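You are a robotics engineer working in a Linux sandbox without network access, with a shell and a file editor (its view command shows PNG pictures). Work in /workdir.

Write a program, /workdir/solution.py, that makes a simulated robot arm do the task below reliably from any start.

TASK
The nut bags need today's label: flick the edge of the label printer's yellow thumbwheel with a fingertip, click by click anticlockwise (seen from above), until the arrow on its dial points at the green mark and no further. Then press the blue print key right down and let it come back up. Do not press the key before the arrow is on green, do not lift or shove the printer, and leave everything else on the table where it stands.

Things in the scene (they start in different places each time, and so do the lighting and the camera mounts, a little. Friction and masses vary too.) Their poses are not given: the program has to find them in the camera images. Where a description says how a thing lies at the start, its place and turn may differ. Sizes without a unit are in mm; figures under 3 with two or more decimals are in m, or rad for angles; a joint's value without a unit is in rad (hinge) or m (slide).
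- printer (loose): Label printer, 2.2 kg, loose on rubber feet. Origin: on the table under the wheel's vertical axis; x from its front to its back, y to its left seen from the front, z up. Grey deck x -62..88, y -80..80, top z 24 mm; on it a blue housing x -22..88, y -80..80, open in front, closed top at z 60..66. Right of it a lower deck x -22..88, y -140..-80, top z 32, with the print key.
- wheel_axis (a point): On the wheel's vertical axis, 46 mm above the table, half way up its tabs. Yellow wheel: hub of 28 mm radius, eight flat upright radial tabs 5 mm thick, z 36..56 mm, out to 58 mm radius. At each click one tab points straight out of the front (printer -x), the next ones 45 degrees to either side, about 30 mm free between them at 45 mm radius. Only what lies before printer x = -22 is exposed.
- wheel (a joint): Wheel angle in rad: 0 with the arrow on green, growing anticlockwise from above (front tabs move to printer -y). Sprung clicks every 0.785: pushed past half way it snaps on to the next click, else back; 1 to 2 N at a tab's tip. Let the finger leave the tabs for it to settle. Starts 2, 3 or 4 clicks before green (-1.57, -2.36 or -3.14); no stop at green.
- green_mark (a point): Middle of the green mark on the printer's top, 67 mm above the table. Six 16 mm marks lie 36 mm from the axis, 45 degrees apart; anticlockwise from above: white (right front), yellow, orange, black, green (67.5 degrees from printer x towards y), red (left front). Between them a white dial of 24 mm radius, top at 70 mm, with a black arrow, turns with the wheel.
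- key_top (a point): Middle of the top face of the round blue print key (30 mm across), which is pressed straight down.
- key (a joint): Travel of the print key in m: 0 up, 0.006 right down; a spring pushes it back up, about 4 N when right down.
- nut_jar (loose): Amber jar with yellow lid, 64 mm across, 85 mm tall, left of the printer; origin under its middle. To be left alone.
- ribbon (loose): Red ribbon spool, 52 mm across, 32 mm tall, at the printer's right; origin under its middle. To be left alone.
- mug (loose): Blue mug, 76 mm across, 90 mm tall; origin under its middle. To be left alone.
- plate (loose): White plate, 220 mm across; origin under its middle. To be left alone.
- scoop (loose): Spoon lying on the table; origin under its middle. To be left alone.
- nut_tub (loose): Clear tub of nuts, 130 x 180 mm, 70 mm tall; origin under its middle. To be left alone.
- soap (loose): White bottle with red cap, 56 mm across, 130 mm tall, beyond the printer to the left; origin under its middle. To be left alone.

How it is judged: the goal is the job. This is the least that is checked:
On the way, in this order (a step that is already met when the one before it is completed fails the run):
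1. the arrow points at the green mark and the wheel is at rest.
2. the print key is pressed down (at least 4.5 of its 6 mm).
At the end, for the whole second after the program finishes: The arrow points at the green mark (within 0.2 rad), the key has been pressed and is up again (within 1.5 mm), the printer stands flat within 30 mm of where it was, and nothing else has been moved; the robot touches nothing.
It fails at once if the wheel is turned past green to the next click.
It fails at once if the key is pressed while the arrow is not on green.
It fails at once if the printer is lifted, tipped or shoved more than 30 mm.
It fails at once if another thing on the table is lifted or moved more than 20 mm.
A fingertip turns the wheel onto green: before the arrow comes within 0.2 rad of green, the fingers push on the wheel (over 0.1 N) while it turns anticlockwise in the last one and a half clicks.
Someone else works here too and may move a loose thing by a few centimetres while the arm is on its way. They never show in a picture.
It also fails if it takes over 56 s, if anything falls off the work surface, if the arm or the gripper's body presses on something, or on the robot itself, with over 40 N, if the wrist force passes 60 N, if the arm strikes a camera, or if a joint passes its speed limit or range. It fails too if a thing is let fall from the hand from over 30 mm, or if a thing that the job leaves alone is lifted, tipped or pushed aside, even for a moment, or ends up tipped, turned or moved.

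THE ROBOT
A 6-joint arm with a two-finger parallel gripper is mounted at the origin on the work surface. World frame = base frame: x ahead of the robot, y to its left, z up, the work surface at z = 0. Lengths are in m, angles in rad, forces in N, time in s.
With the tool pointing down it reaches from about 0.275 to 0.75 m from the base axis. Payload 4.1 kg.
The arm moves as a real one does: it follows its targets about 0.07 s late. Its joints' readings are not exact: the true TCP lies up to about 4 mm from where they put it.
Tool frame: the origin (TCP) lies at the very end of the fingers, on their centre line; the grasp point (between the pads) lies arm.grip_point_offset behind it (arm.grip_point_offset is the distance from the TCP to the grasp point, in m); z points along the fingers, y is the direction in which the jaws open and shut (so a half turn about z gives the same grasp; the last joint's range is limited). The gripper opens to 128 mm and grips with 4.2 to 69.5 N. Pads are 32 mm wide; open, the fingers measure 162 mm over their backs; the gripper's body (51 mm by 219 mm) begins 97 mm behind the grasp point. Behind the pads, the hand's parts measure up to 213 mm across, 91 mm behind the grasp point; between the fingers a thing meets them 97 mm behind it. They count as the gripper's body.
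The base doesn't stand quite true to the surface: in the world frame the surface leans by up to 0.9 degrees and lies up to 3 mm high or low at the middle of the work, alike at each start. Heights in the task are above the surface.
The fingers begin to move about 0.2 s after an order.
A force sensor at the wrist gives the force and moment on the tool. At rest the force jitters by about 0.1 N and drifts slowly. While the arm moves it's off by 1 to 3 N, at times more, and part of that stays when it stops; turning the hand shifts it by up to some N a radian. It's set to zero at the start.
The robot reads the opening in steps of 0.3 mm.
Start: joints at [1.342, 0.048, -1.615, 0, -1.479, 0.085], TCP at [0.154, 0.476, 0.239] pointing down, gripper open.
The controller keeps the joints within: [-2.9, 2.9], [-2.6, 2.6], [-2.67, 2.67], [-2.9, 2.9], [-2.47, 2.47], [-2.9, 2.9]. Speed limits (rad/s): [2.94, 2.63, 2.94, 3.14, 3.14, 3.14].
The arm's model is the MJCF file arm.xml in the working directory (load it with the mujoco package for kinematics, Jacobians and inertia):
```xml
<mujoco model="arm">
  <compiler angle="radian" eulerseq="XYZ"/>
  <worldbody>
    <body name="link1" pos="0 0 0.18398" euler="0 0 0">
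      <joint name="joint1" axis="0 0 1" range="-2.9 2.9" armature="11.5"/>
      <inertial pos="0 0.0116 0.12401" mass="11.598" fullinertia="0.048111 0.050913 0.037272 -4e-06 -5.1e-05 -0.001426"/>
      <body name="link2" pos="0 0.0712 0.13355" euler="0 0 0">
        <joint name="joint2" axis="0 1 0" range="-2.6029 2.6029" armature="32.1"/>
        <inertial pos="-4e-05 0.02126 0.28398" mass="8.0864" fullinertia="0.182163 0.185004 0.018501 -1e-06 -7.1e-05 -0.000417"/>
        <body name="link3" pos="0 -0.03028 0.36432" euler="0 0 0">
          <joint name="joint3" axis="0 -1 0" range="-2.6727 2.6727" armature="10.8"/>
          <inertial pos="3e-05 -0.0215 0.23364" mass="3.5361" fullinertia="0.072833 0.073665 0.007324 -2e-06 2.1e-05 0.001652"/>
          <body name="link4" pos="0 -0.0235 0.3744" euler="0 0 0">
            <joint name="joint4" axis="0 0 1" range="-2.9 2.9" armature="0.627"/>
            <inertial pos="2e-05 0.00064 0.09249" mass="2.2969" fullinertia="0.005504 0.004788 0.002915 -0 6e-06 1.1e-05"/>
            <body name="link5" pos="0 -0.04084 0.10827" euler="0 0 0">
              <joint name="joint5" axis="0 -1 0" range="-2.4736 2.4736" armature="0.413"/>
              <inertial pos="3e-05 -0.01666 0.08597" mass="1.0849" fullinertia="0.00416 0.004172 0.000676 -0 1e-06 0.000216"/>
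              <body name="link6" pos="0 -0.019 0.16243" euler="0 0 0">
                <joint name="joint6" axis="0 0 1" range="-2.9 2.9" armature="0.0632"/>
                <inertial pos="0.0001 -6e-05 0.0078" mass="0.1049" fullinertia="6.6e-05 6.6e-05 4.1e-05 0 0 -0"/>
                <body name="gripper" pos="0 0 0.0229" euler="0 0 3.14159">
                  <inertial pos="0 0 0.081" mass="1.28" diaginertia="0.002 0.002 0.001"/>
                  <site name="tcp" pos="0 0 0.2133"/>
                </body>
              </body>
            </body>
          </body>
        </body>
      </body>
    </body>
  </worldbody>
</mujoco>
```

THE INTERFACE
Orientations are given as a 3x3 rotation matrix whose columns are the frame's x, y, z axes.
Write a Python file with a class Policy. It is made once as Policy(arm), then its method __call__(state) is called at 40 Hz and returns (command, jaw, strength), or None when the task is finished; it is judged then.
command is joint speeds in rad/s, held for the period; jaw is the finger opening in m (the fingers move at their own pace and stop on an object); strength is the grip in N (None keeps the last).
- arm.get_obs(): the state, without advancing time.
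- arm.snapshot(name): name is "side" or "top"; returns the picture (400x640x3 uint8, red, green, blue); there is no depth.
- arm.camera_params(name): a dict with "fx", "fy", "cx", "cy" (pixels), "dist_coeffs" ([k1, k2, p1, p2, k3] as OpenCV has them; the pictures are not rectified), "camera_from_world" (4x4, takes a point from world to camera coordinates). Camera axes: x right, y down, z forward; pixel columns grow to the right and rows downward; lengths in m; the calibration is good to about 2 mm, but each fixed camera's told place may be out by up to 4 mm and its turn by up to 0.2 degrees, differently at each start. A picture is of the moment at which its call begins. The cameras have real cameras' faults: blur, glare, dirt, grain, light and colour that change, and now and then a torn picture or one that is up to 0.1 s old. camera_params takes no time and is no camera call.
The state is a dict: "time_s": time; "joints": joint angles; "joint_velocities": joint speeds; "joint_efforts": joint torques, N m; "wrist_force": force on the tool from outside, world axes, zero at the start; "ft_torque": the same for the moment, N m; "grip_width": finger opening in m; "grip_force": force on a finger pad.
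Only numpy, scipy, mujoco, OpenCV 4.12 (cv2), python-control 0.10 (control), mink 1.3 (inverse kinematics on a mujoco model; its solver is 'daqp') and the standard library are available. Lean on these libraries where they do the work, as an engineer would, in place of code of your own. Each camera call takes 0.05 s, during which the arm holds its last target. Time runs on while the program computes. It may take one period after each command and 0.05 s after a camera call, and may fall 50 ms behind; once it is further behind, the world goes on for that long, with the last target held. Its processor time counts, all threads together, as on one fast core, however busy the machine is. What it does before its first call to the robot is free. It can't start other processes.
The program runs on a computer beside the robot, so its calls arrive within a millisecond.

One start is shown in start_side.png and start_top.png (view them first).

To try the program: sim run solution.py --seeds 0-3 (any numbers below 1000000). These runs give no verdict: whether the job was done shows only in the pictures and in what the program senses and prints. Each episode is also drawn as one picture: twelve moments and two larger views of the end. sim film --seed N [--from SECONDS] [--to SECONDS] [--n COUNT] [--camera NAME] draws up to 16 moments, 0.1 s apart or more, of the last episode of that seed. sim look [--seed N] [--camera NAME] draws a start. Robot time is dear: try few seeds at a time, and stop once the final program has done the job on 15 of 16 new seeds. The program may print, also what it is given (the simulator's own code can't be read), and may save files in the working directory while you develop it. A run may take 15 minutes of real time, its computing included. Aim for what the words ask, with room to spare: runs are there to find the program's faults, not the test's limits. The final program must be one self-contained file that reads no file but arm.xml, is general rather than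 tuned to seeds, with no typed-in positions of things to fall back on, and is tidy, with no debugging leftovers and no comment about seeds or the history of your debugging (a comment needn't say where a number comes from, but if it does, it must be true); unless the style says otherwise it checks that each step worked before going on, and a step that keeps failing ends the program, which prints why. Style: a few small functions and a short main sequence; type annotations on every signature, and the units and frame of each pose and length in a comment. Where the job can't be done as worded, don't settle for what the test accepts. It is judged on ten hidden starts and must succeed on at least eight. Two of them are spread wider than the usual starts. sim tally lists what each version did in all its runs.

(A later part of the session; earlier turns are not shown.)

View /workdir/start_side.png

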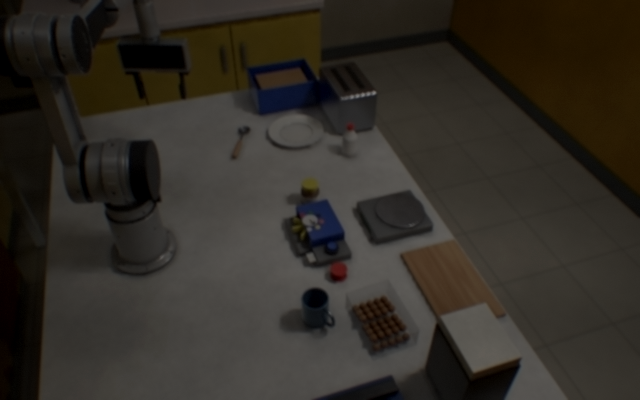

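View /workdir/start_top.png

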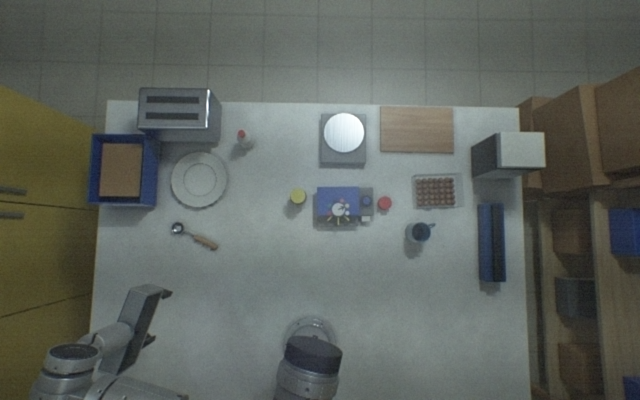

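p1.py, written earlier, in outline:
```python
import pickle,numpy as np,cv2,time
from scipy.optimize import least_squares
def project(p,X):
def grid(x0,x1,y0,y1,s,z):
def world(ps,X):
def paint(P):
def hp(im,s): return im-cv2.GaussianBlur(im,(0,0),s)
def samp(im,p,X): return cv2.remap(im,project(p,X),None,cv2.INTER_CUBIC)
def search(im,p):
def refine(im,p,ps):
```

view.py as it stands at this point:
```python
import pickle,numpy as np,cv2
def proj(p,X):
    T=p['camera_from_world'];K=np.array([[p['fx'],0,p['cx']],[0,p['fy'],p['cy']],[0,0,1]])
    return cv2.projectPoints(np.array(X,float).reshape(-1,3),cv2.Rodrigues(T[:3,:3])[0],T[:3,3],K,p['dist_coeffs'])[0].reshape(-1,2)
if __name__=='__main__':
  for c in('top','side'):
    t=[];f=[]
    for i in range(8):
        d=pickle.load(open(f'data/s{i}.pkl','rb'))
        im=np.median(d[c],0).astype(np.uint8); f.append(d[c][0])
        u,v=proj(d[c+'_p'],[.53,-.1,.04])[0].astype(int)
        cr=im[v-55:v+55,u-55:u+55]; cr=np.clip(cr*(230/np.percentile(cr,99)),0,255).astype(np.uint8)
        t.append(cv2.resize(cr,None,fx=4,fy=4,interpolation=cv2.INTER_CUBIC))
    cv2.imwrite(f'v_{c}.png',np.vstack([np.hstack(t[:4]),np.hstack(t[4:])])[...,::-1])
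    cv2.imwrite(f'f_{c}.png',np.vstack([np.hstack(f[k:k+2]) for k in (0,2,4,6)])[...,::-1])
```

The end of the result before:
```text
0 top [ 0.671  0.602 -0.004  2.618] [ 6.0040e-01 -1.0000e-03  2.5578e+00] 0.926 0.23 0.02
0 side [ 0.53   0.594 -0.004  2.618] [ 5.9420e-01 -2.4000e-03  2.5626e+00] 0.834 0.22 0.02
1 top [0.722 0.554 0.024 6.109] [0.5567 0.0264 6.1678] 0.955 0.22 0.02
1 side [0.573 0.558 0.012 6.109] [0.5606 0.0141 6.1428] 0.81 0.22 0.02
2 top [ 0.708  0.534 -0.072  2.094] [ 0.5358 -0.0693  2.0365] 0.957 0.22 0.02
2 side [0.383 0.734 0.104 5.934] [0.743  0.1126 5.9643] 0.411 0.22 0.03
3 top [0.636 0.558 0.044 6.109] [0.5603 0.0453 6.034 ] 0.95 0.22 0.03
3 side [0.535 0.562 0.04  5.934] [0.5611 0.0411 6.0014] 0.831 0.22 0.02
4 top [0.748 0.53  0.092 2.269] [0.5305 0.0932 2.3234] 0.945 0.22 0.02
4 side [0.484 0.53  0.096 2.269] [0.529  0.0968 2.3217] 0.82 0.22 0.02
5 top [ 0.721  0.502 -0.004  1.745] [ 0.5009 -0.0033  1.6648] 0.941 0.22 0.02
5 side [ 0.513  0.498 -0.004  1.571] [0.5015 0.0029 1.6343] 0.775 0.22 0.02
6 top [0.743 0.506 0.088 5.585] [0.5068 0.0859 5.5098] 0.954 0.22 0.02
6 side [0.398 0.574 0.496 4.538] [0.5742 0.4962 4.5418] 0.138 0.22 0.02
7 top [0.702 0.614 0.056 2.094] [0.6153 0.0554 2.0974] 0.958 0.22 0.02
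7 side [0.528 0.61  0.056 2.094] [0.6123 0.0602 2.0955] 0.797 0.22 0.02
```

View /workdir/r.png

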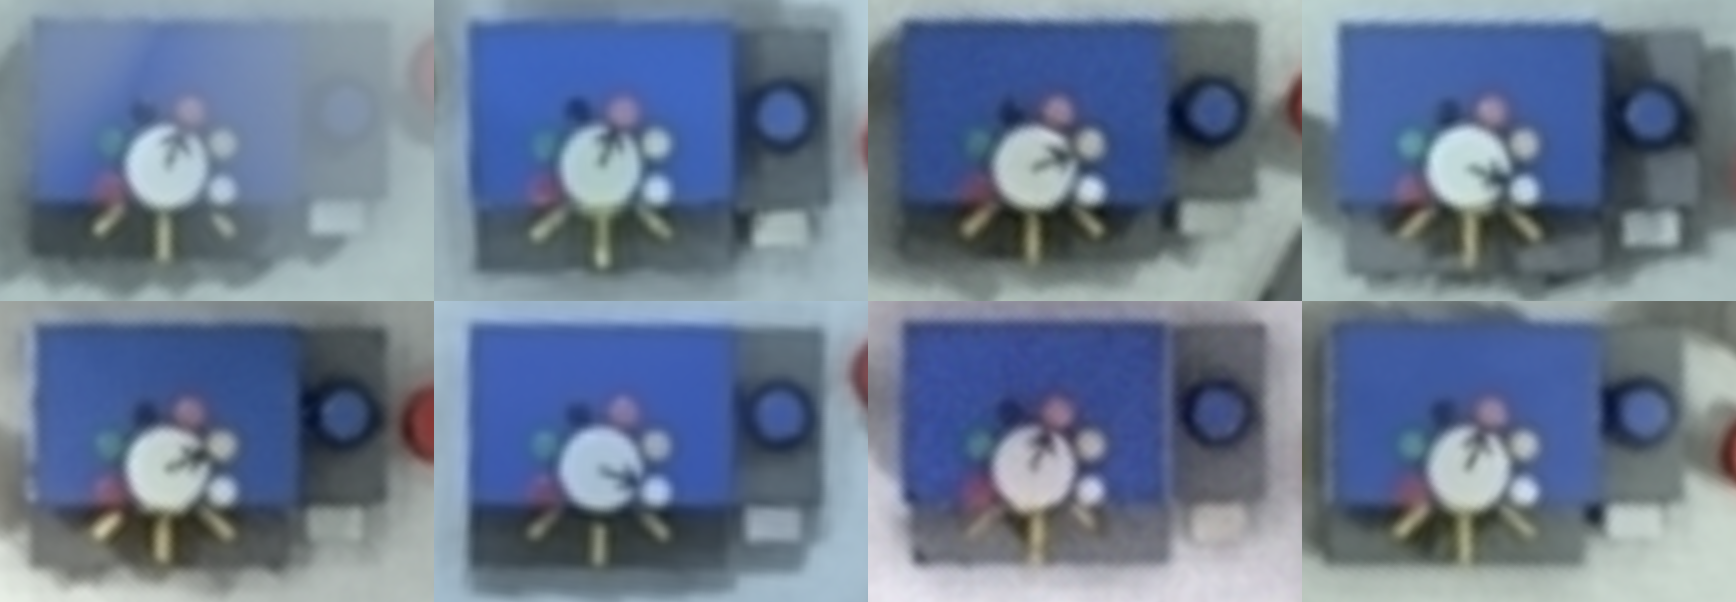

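```bash
cd /workdir; cat > p2.py <<'E'
from p1 import *
P=pickle.load(open('P.pkl','rb'));rows=[]
for z in (.038,.044,.050,.056):
  out=[]
  for c,ids in(('top',(1,2,4,5)),('side',(1,3,5,6))):
    for i in ids:
        d=pickle.load(open(f'data/s{i}.pkl','rb'));im=np.median(d[c],0).astype(np.float32);p=d[c+'_p']
        ps,s=refine(im,p,P[i,'top']);ps[2]=P[i,'top'][2]
        v=samp(im,p,world(ps,grid(-.017,.083,-.16,-.06,.0005,z)))[::-1,::-1];v=np.clip(v*300/v.max(),0,255).astype(np.uint8).copy()
        cv2.circle(v,(100,100),30,(255,255,0));out.append(v)
  rows.append(np.hstack(out))
cv2.imwrite('r.png',np.vstack(rows)[...,::-1])
E
python3 p2.py
cat > hand.py <<'E'
import numpy as np,mujoco,mink,pickle
from scipy.spatial.transform import Rotation as Ro
m=mujoco.MjModel.from_xml_path('arm.xml')
def ik(q,p,R):
    c=mink.Configuration(m,np.array(q));t=mink.FrameTask('tcp','site',1,.3,lm_damping=.1);t.set_target(mink.SE3.from_rotation_and_translation(mink.SO3.from_matrix(R),np.array(p)))
    for _ in range(200): c.integrate_inplace(mink.solve_ik(c,[t],1,'daqp',1e-2),1)
    print(t.compute_error(c).round(4),c.q);return c.q
class Policy:
    def __init__(s,arm): s.arm=arm;s.g=s.run()
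    def __call__(s,st): s.st=st;return next(s.g,None)
    def run(s):
        out=[]
        for a,jaw in ((1.57,.07),(0,.07),(1.57,0)):
            R=Ro.from_euler('z',a).as_matrix()@np.diag([-1,1,-1]);p=[.3,-.6,.4]
            q0=s.st['joints'];q=ik([-1.1,.3,-1.2,0,-1.5,0],p,R);n=int(40*(1+abs(q-q0).max()))
            for k in range(n): yield (q-q0)*40/n*(1-np.cos(2*np.pi*k/n)),jaw,20
            for k in range(30): yield np.zeros(6),jaw,20
            out.append((np.median([s.arm.snapshot('side') for _ in range(5)],0),s.arm.camera_params('side'),p,R,s.st['grip_width']))
        pickle.dump(out,open('hand.pkl','wb'))
E
sed -i 's/((1.57,.07),(0,.07),(1.57,0))/((-1.57,.07),(0,.07),(-1.57,0))/; s/p=\[.3,-.6,.4\]/p=[.35,-.55,.45]/' hand.py; sim run hand.py --seeds 5
cat > p3.py <<'E'
from p1 import *
o=[]
for im,cp,p,R,w in pickle.load(open('hand.pkl','rb')):
    g=grid(-.04,.2,-.13,.13,.0005,0);X=np.stack([g[...,1],g[...,2],g[...,0]],-1)+p;print(w)
    v=samp(im.astype(np.float32),cp,X)[::-1];v=(np.clip(v/255,0,1)**.7*255).astype(np.uint8).copy()
    for k in range(-6,7): 
        for j in range(0,9): cv2.circle(v,(260+40*k,400-40*j),1,(255,0,0))
    o.append(v)
cv2.imwrite('h.png',np.hstack(o)[...,::-1])
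E
python3 p3.py
```

View /workdir/r.png

View /workdir/h.png

```text
seed 5: ran (19.27 s)
  peaks (forces smoothed over 0.04 s; joint_speed as a share of its limit): {'wrist_N': 1.52, 'joint_speed': 0.53}
  printed:
    [-0.  0. -0.  0.  0. -0.] [-9.38951794e-01  7.35961430e-01 -2.63340361e-01 -5.88354787e-11
     -2.14229086e+00 -2.51054179e+00]
    [-0. -0. -0. -0.  0. -0.] [-9.38951794e-01  7.35961430e-01 -2.63340361e-01 -5.82455708e-11
     -2.14229086e+00  2.20264351e+00]
    [-0.  0. -0.  0.  0. -0.] [-9.38951794e-01  7.35961430e-01 -2.63340361e-01 -5.88354787e-11
     -2.14229086e+00 -2.51054179e+00]
seed 5 drawn, picture: /workdir/pics/film_9_5.png
1 run
0.069892
0.069892
0.000346
```

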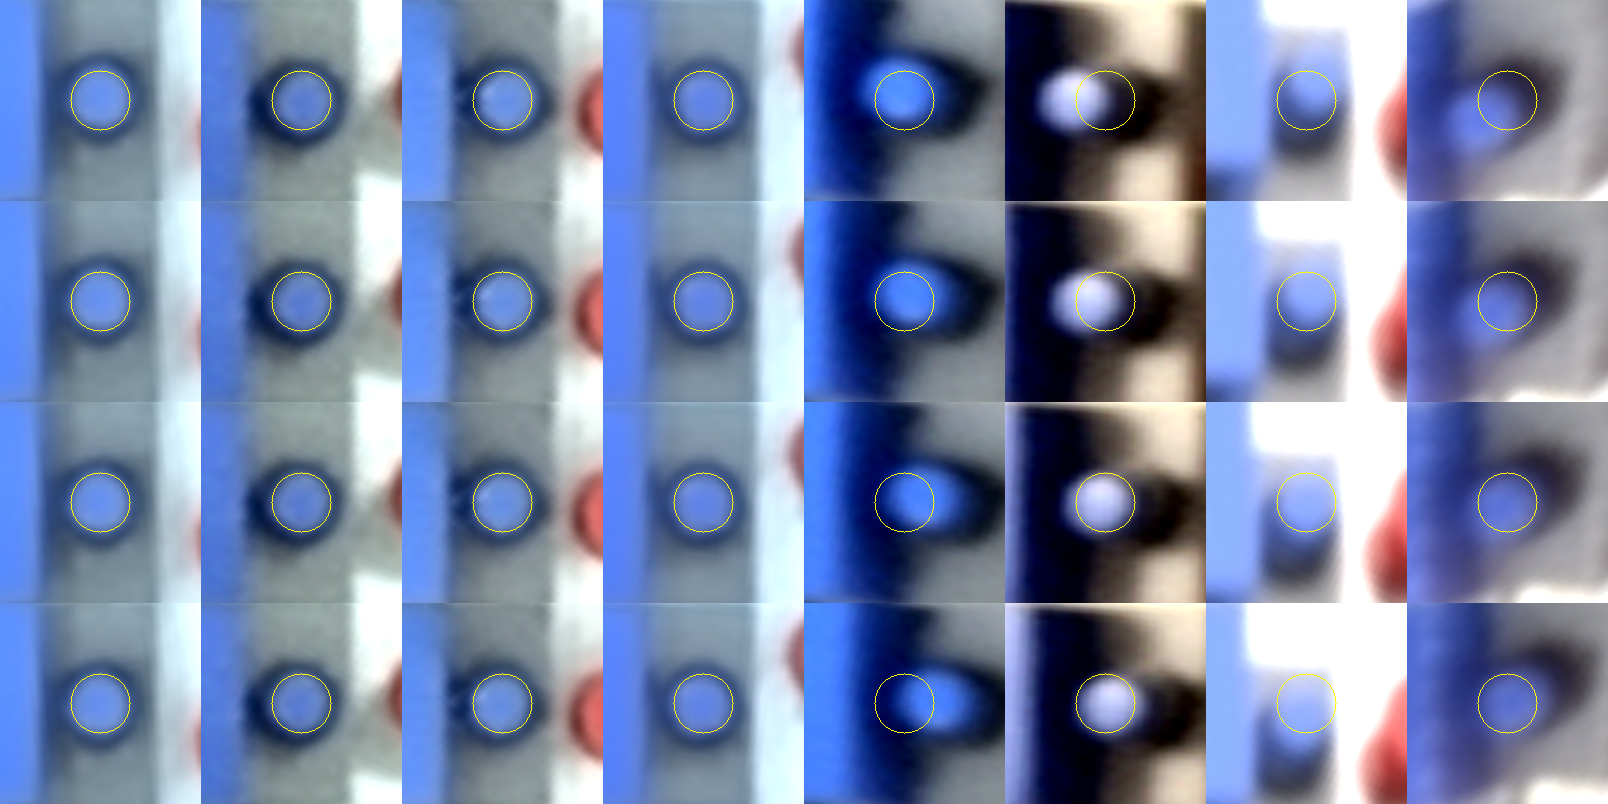

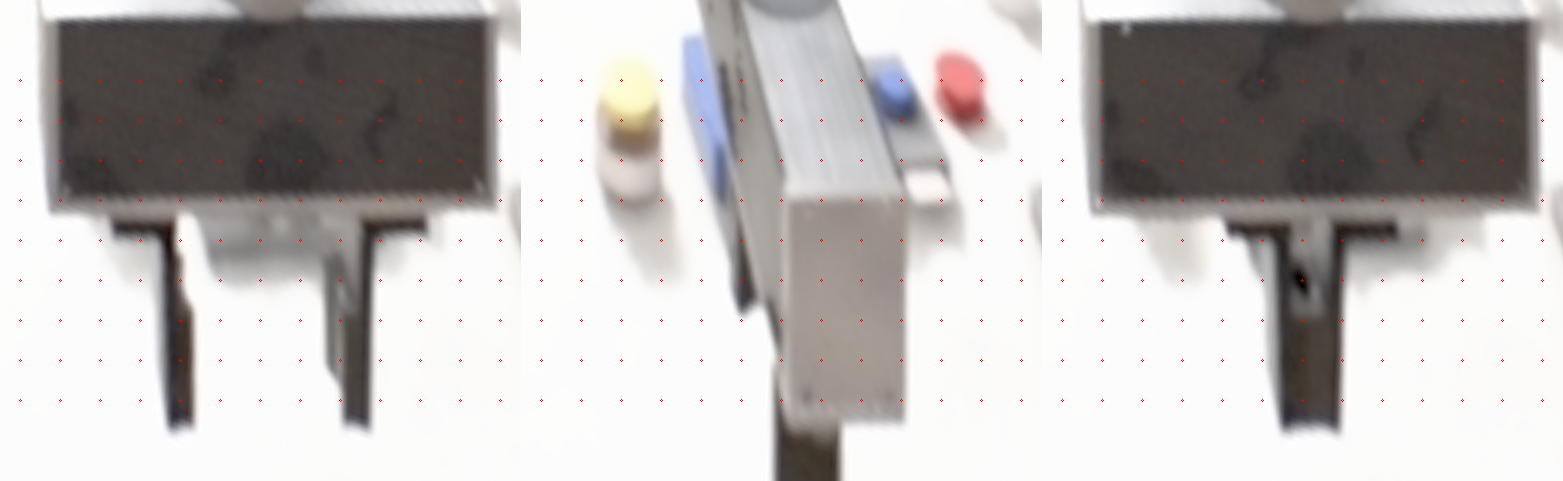

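```bash
cd /workdir; cat > solution.py <<'E'
"""Click the label printer's thumbwheel round to green, then press the print key.

Units are m, rad, N and s. The world frame is the robot's base frame. The printer frame has its
origin on the table under the wheel's axis, x to the printer's back, y to its left and z up.
A printer `pose` is (x, y, yaw) of the printer frame in the world frame.
"""
from typing import Any, Generator, Optional, TypeVar

import cv2
import mink
import mujoco
import numpy as np
from scipy.optimize import least_squares

T = TypeVar("T")
Array = np.ndarray
Command = tuple[Array, float, float]  # joint speeds (rad/s), jaw opening (m), grip (N)
Steps = Generator[Command, None, T]   # yields a command each period, then returns a T

# The printer: m and rad, printer frame.
MARKS_Z, DIAL_Z = 0.067, 0.070
CLICK = np.pi / 4
GREEN_BEARING = np.radians(67.5)
KEY_TOP = np.array([0.033, -0.110, 0.048])
# How the marks look (red, green, blue), anticlockwise from white, four clicks before green.
MARK_COLOURS = [(0.9, 0.9, 0.9), (0.85, 0.75, 0.55), (0.85, 0.45, 0.5),
                (0.05, 0.07, 0.25), (0.15, 0.6, 0.5), (0.7, 0.15, 0.3)]

# The flick: m and rad, printer frame. The points are the path of the pushing finger's corner.
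HAND_TURN = -CLICK / 2  # lines one finger up with the gap and keeps the other outside the tabs
FLICK_JAW = 0.035
GAP_MOUTH = np.array([-0.054, 0.015, 0.042])
GAP_INSIDE = np.array([-0.041, 0.010, 0.042])
STROKE_END = np.array([-0.041, -0.030, 0.042])

# Motion.
PERIOD = 0.025                              # s
TRAVEL_Z, HOVER_Z = 0.17, 0.082             # m, world: above the bottle; just above the printer
FAST, STROKE, DESCENT, PRESS = 0.4, 0.06, 0.035, 0.008  # m/s
ACCELERATION = 1.2                          # m/s^2
TURN_RADIUS = 0.25                          # m of travel that take as long as 1 rad of hand turn
GRIP, BUMP_FORCE, KEY_FORCE = 20.0, 7.0, 8.0  # N
MAX_FAILURES = 3

cv2.setNumThreads(1)


class StepFailed(Exception):
    """A step keeps failing, or it isn't safe to go on."""


# ---------------------------------------------------------------- vision

def to_world(pose: Array, points: Array) -> Array:
    """Printer-frame points (..., 3) as world points, m."""
    c, s = np.cos(pose[2]), np.sin(pose[2])
    return points @ np.array([[c, s, 0], [-s, c, 0], [0, 0, 1]]) + [pose[0], pose[1], 0]


def grid(x: tuple[float, float], y: tuple[float, float], z: float, step: float) -> Array:
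    """A level grid of points (rows along x, columns along y, 3); m, in the caller's frame."""
    xs, ys = np.mgrid[x[0]:x[1] + step / 2:step, y[0]:y[1] + step / 2:step]
    return np.stack([xs, ys, np.full_like(xs, z)], -1)


def sample(image: Array, camera: dict, points: Array) -> Array:
    """The picture's colours at a grid of world points (m)."""
    transform = np.asarray(camera["camera_from_world"])
    seen = points @ transform[:3, :3].T + transform[:3, 3]
    x, y = seen[..., 0] / seen[..., 2], seen[..., 1] / seen[..., 2]
    k1, k2, p1, p2, k3 = camera["dist_coeffs"]
    r2 = x * x + y * y
    scale = 1 + r2 * (k1 + r2 * (k2 + r2 * k3)) + 2 * (p1 * y + p2 * x)
    u = camera["fx"] * (x * scale + p2 * r2) + camera["cx"]
    v = camera["fy"] * (y * scale + p1 * r2) + camera["cy"]
    return cv2.remap(image, u.astype(np.float32), v.astype(np.float32), cv2.INTER_CUBIC)


def detail(image: Array, sigma: float) -> Array:
    """The picture without shading and glare broader than about `sigma` pixels."""
    return image - cv2.GaussianBlur(image, (0, 0), sigma)


def paint_printer(points: Array, blur: float) -> Array:
    """The printer seen from above at a grid of printer-frame points (m); `blur` is in pixels."""
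    x, y = points[..., 0], points[..., 1]
    xy = x + 1j * y
    image = np.full(points.shape, 0.55, np.float32)
    image[(x > -0.062) & (x < 0.088) & (abs(y) < 0.08)] = 0.25
    image[(x > -0.022) & (x < 0.088) & (y > -0.14) & (y < 0)] = 0.3
    for k in (3, 4, 5):
        tab = xy * np.exp(-1j * k * CLICK)
        image[(tab.real > 0) & (tab.real < 0.058) & (abs(tab.imag) < 0.0025)] = (0.9, 0.75, 0.2)
    image[(x > -0.022) & (x < 0.088) & (abs(y) < 0.08)] = (0.15, 0.3, 0.75)
    for k, colour in enumerate(MARK_COLOURS, -4):
        image[abs(xy - 0.036 * np.exp(1j * (GREEN_BEARING + k * CLICK))) < 0.008] = colour
    image[abs(xy) < 0.024] = 0.9
    return cv2.GaussianBlur(image, (0, 0), blur)


def guess_poses(image: Array, camera: dict) -> list[Array]:
    """The likeliest few printer poses, by template matching over the table within reach."""
    table = grid((0.15, 0.9), (-0.6, 0.6), MARKS_Z, 0.004)
    patch = grid((-0.1, 0.1), (-0.1, 0.1), MARKS_Z, 0.004)
    view, middle = detail(sample(image, camera, table), 6), len(patch) // 2
    matches = []
    for yaw in np.radians(np.arange(-180, 180, 10)):
        template = detail(paint_printer(to_world(np.array([0, 0, -yaw]), patch), 0.8), 6)
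        _, score, _, (col, row) = cv2.minMaxLoc(
            cv2.matchTemplate(view, template, cv2.TM_CCOEFF_NORMED))
        matches.append((score, *table[row + middle, col + middle, :2], yaw))
    return [np.array(match[1:]) for match in sorted(matches)[-4:]]


def fit_pose(image: Array, camera: dict, guess: Array) -> tuple[float, Array]:
    """Fit the ring of marks, whatever the light's colour; gives the correlation and the pose."""
    points = grid((-0.03, 0.06), (-0.06, 0.06), MARKS_Z, 0.0015)
    ring = (np.hypot(points[..., 0], points[..., 1]) > 0.026) & (points[..., 0] > -0.02)
    template = detail(paint_printer(points, 2), 8)[ring]
    basis = np.linalg.qr(np.c_[template, np.ones(len(template))])[0]
    unit = np.array([0.01, 0.01, 0.2])  # m, m, rad: about the same shift of the marks

    def misfit(scaled: Array) -> Array:
        seen = detail(sample(image, camera, to_world(guess + (scaled - 1) * unit, points)), 8)[ring]
        return (seen - basis @ (basis.T @ seen)).ravel() / (np.linalg.norm(seen - seen.mean(0)) + 1e-6)

    fit = least_squares(misfit, np.ones(3), diff_step=0.04, max_nfev=12)
    return float(np.sqrt(max(0.0, 1 - 2 * fit.cost))), guess + (fit.x - 1) * unit


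def read_wheel(image: Array, camera: dict, pose: Array) -> float:
    """Wheel angle in rad, negative before green: where the dial is darkest along a radius."""
    angles = np.arange(-5.5, 2.5, 0.05) * CLICK
    xy = np.outer(np.exp(1j * (GREEN_BEARING + angles)), np.linspace(0.005, 0.018, 10))
    points = np.stack([xy.real, xy.imag, np.full(xy.shape, DIAL_Z)], -1)
    return float(angles[sample(image, camera, to_world(pose, points)).mean((1, 2)).argmin()])


def observe(arm: Any) -> tuple[Array, int]:
    """The printer's pose and the clicks left to green, from the top camera."""
    camera = arm.camera_params("top")
    for _ in range(MAX_FAILURES):
        image = np.median([arm.snapshot("top") for _ in range(3)], 0).astype(np.float32)
        fits = [fit_pose(image, camera, guess) for guess in guess_poses(image, camera)]
        score, pose = max(fits, key=lambda fit: fit[0])
        clicks = -read_wheel(image, camera, pose) / CLICK
        if score > 0.65 and abs(clicks - round(clicks)) < 0.3:
            return pose, round(clicks)
    raise StepFailed("can't see the printer with its arrow resting on a mark")


# ---------------------------------------------------------------- motion

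class Hand:
    """Straight-line moves of the TCP with the fingers pointing down."""

    def __init__(self, state: dict) -> None:
        model = mujoco.MjModel.from_xml_path("arm.xml")
        self.state = state
        self.jaw = FLICK_JAW
        self.target = mink.Configuration(model, np.array(state["joints"]))
        self.task = mink.FrameTask("tcp", "site", position_cost=1.0, orientation_cost=0.3)
        self.limits = [mink.ConfigurationLimit(model),
                       mink.VelocityLimit(model, {f"joint{k}": 2.2 for k in range(1, 7)})]

    def place(self) -> tuple[Array, float]:
        """The commanded TCP position (m) and hand yaw (rad), world frame."""
        tcp = self.target.get_transform_frame_to_world("tcp", "site")
        return tcp.translation(), tcp.rotation().compute_yaw_radians()

    def step_to(self, position: Array, yaw: float) -> Command:
        """The command that reaches a nearby world position (m) and yaw (rad) in one period."""
        down = mink.SO3.from_rpy_radians(np.pi, 0.0, yaw)
        self.task.set_target(mink.SE3.from_rotation_and_translation(down, position))
        speeds = mink.solve_ik(self.target, [self.task], PERIOD, "daqp", 1e-6, limits=self.limits)
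        self.target.integrate_inplace(speeds, PERIOD)
        return speeds, self.jaw, GRIP

    def rest(self, seconds: float) -> Steps[Array]:
        """Stand still; gives the settled wrist force (N, world axes)."""
        forces = []
        for _ in range(round(seconds / PERIOD)):
            yield np.zeros(6), self.jaw, GRIP
            forces.append(self.state["wrist_force"])
        return np.mean(forces[-3:], 0)

    def move(self, goal: Array, speed: float, yaw: Optional[float] = None,
             tare: Optional[Array] = None, limit: float = BUMP_FORCE) -> Steps[bool]:
        """Move to `goal` (m, world) at `speed` (m/s), turning to `yaw` (rad, world, modulo pi).

        Given a `tare`, stops short and gives False once the wrist force is `limit` (N) from it.
        """
        start, start_yaw = self.place()
        turn = 0.0 if yaw is None else (yaw - start_yaw + np.pi / 2) % np.pi - np.pi / 2
        length = max(np.linalg.norm(goal - start), TURN_RADIUS * abs(turn), 1e-4)
        speed = min(speed, np.sqrt(length * ACCELERATION))
        cruise, ramp = np.ceil(np.array([length / speed, speed / ACCELERATION]) / PERIOD).astype(int)
        profile = np.convolve(np.ones(cruise), np.hanning(ramp + 4))
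        for share in np.cumsum(profile) / profile.sum():
            yield self.step_to(start + share * (goal - start), start_yaw + share * turn)
            if tare is not None and np.linalg.norm(self.state["wrist_force"] - tare) > limit:
                return False
        return True


def at_height(point: Array, z: float) -> Array:
    """The world point (m) at height `z` over `point`."""
    return np.array([point[0], point[1], z])


def approach(hand: Hand, point: Array, yaw: float) -> Steps[Array]:
    """Hover over a world point (m) at a world yaw (rad); gives the free wrist force (N)."""
    yield from hand.move(at_height(point, TRAVEL_Z), FAST, yaw)
    yield from hand.move(at_height(point, HOVER_Z), FAST)
    return (yield from hand.rest(0.25))


# ---------------------------------------------------------------- the job

def look(arm: Any, hand: Hand, pose: Array) -> Steps[tuple[Array, int]]:
    """Lift the hand, swing it left out of the camera's way and observe the printer afresh."""
    bearing = np.arctan2(pose[1], pose[0]) + 0.55  # rad, world
    aside = np.array([0.42 * np.cos(bearing), 0.42 * np.sin(bearing), TRAVEL_Z])  # m, world
    yield from hand.move(at_height(hand.place()[0], TRAVEL_Z), FAST)
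    yield from hand.move(aside, FAST)
    return observe(arm)


def flick(hand: Hand, pose: Array, depth: float) -> Steps[bool]:
    """Push the front tab on by one click, `depth` (m, printer x) further in; False if blocked."""
    to_tcp = FLICK_JAW / 2 * np.array([np.sin(HAND_TURN), -np.cos(HAND_TURN), 0])  # m, printer
    path = to_world(pose, np.array([GAP_MOUTH, GAP_INSIDE, STROKE_END]) + to_tcp + [depth, 0, 0])
    tare = yield from approach(hand, path[0], pose[2] + HAND_TURN)
    for point, speed in zip(path, (DESCENT, STROKE, STROKE)):
        before = hand.place()[0]
        free = yield from hand.move(point, speed, tare=tare)
        if not free:
            break
    eased = hand.place()[0] + 0.006 * (before - point) / np.linalg.norm(before - point)
    yield from hand.move(eased, STROKE)
    return free


def turn_to_green(arm: Any, hand: Hand, pose: Array) -> Steps[Array]:
    """Flick and look until the arrow is on green; gives the printer's latest pose."""
    pose, clicks = yield from look(arm, hand, pose)
    depth, failures = 0.0, 0
    while clicks > 0:
        free = yield from flick(hand, pose, depth)
        old_pose, old_clicks = pose, clicks
        pose, clicks = yield from look(arm, hand, pose)
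        if clicks >= old_clicks:
            failures += 1
            if failures > MAX_FAILURES:
                raise StepFailed("the wheel won't click on" if free else "the finger is blocked")
            if np.linalg.norm(pose[:2] - old_pose[:2]) < 0.005:  # m: the printer stayed, the aim was off
                depth += 0.005 if free else -0.005
    if clicks < 0:
        raise StepFailed("the arrow is past green")
    return pose


def press_key(hand: Hand, pose: Array) -> Steps[bool]:
    """Press the key onto its stop with shut fingers; True if it felt like the sprung key."""
    hand.jaw = 0.0
    key = to_world(pose, KEY_TOP)
    tare = yield from approach(hand, key, pose[2])
    if not (yield from hand.move(key + [0, 0, 0.008], DESCENT, tare=tare)):
        return False
    tare = yield from hand.rest(0.25)
    if (yield from hand.move(key - [0, 0, 0.016], PRESS, tare=tare, limit=KEY_FORCE)):
        return False
    on_stop = yield from hand.rest(0.3)
    yield from hand.move(hand.place()[0] + [0, 0, 0.003], PRESS)
    on_spring = yield from hand.rest(0.3)
    yield from hand.move(hand.place()[0] + [0, 0, 0.010], DESCENT)
    released = yield from hand.rest(0.3)
    return on_stop[2] - released[2] > 5.5 and on_spring[2] - released[2] > 1.0


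def print_label(arm: Any, hand: Hand) -> Steps[None]:
    """The main sequence."""
    pose, _ = observe(arm)
    pose = yield from turn_to_green(arm, hand, pose)
    for _ in range(MAX_FAILURES):
        pressed = yield from press_key(hand, pose)
        pose, clicks = yield from look(arm, hand, pose)
        if clicks != 0:
            raise StepFailed("the arrow has left green")
        if pressed:
            print("Done: the arrow is on green and the key has been pressed and released.")
            return
    raise StepFailed("the print key won't go down")


class Policy:
    def __init__(self, arm: Any) -> None:
        self.hand = Hand(arm.get_obs())
        self.steps = print_label(arm, self.hand)

    def __call__(self, state: dict) -> Optional[Command]:
        self.hand.state = state
        try:
            return next(self.steps, None)
        except StepFailed as reason:
            print(f"Stopped: {reason}.")
            return None
E
cat > tail.py <<'E'

import pickle
_P=Policy; _obs=observe; _fl=flick; _pk=press_key; LOG={'tr':[],'im':[],'ev':[]}
class _A:
    def __init__(s,a): s.a=a
    def __getattr__(s,n): return getattr(s.a,n)
    def snapshot(s,n): s.last=s.a.snapshot(n); return s.last
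def observe(arm):
    p,c=_obs(arm); t=arm.get_obs()['time_s']; LOG['im'].append((t,arm.last,p,c)); print('look %.1f'%t,p.round(4),c); return p,c
def flick(h,*a):
    r=yield from _fl(h,*a); LOG['ev'].append(('f',h.state['time_s']))
    if not r: print('  flick',r)
    return r
def press_key(h,*a):
    r=yield from _pk(h,*a); LOG['ev'].append(('k',h.state['time_s'])); print('  key',r); return r
class Policy(_P):
    def __init__(s,arm): s.arm=_A(arm); super().__init__(s.arm)
    def __call__(s,st):
        LOG['tr'].append(np.r_[st['time_s'],st['joints'],s.hand.target.q,st['wrist_force']])
        r=super().__call__(st)
        if r is None:
            LOG['cam']=s.arm.camera_params('top'); n='data/r_%d.pkl'%abs(int(LOG['cam']['camera_from_world'][0,3]*1e7)); pickle.dump(LOG,open(n,'wb')); print('LOG',n)
        return r
E
cat > go.sh <<'E'
cat solution.py tail.py > dev.py; sim run dev.py --seeds $1 | tee out.txt | grep -v -e LOG -e printed
awk '/^seed [0-9]+:/{s=$2+0} /LOG/{system("mv "$2" data/run"s".pkl")}' out.txt
E
sh go.sh 0-1; time sim look --seed 20 --camera top; python3 -c "import matplotlib"
```

```text
seed 0: ran (35.34 s, 2.34 s of it while the program computed)
  peaks (forces smoothed over 0.04 s; joint_speed as a share of its limit): {'wrist_N': 15.33, 'joint_speed': 0.55}
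    look 0.5 [ 6.0040e-01 -9.0000e-04  2.5548e+00] 2
    look 2.9 [ 6.0020e-01 -1.0000e-03  2.5546e+00] 2
    look 10.6 [ 6.0030e-01 -8.0000e-04  2.5522e+00] 1
      flick False
    look 17.4 [ 6.0030e-01 -8.0000e-04  2.5525e+00] 1
    look 25.1 [ 6.0030e-01 -7.0000e-04  2.5506e+00] 0
      key True
    look 34.0 [ 6.0030e-01 -7.0000e-04  2.5509e+00] 0
    Done: the arrow is on green and the key has been pressed and released.
seed 1: stopped at 56.00 s: out of time (56.0 s, 3.17 s of it while the program computed)
  peaks (forces smoothed over 0.04 s; joint_speed as a share of its limit): {'wrist_N': 21.08, 'joint_speed': 0.7}
    look 0.5 [ 0.5567  0.0264 -0.1158] 2
    look 2.9 [ 0.5567  0.0263 -0.1115] 2
      flick False
    look 9.4 [ 0.5571  0.0263 -0.1144] 2
      flick False
    look 16.1 [ 0.5571  0.0262 -0.1142] 2
    look 23.2 [ 0.5572  0.0261 -0.1187] 1
    look 30.2 [ 0.5574  0.026  -0.1217] 0
      key False
    look 38.2 [ 0.5573  0.0269 -0.1286] 0
      key False
    look 47.7 [ 0.5573  0.0269 -0.1271] 0
      key False
seed 0 drawn, picture: /workdir/pics/film_11_0.png
seed 1 drawn, picture: /workdir/pics/film_11_1.png
2 run
picture: /workdir/pics/look_1.png

real	0m1.794s
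user	0m0.019s
sys	0m0.011s
```

```bash
cd /workdir; cat > plot.py <<'E'
import sys,pickle,numpy as np,mujoco,matplotlib.pyplot as plt
m=mujoco.MjModel.from_xml_path('arm.xml');d=mujoco.MjData(m)
def fk(q): d.qpos[:]=q;mujoco.mj_kinematics(m,d);return d.site_xpos[0].copy()
def load(s):
    L=pickle.load(open(f'data/run{s}.pkl','rb'));tr=np.array(L['tr']);p=L['im'][-1][2];c,n=np.cos(p[2]),np.sin(p[2]);R=np.array([[c,-n,0],[n,c,0],[0,0,1]])
    f=lambda Q:(np.array([fk(q) for q in Q])-[p[0],p[1],0])@R*1e3
    return L,tr[:,0],f(tr[:,1:7]),f(tr[:,7:13]),tr[:,13:16]@R
if __name__=='__main__':
  S=sys.argv[1:];fig,ax=plt.subplots(2*len(S),6,figsize=(20,5.5*len(S)))
  for r,s in enumerate(S):
    L,t,X,C,F=load(s)
    for k,(e,te) in enumerate(L['ev'][:6]):
        w=(t>te-4.2)&(t<te+.4)
        for j,c in enumerate('rgb'):
            if e=='f' or j==2: ax[2*r,k].plot(t[w],X[w,j],c);ax[2*r,k].plot(t[w],C[w,j],c+':')
            ax[2*r+1,k].plot(t[w],F[w,j],c)
        ax[2*r,k].set_ylim((-80,90) if e=='f' else (30,70));ax[2*r,k].grid();ax[2*r+1,k].grid();ax[2*r,k].set_title(s+e)
  plt.tight_layout();plt.savefig('p.png',dpi=90)
E
python3 plot.py 0; sed -i 's/if r is None:/if st["time_s"]>55: r=None; print("TIMEOUT")\n        if r is None:/' tail.py
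```

View /workdir/p.png

View /workdir/pics/film_11_1.png

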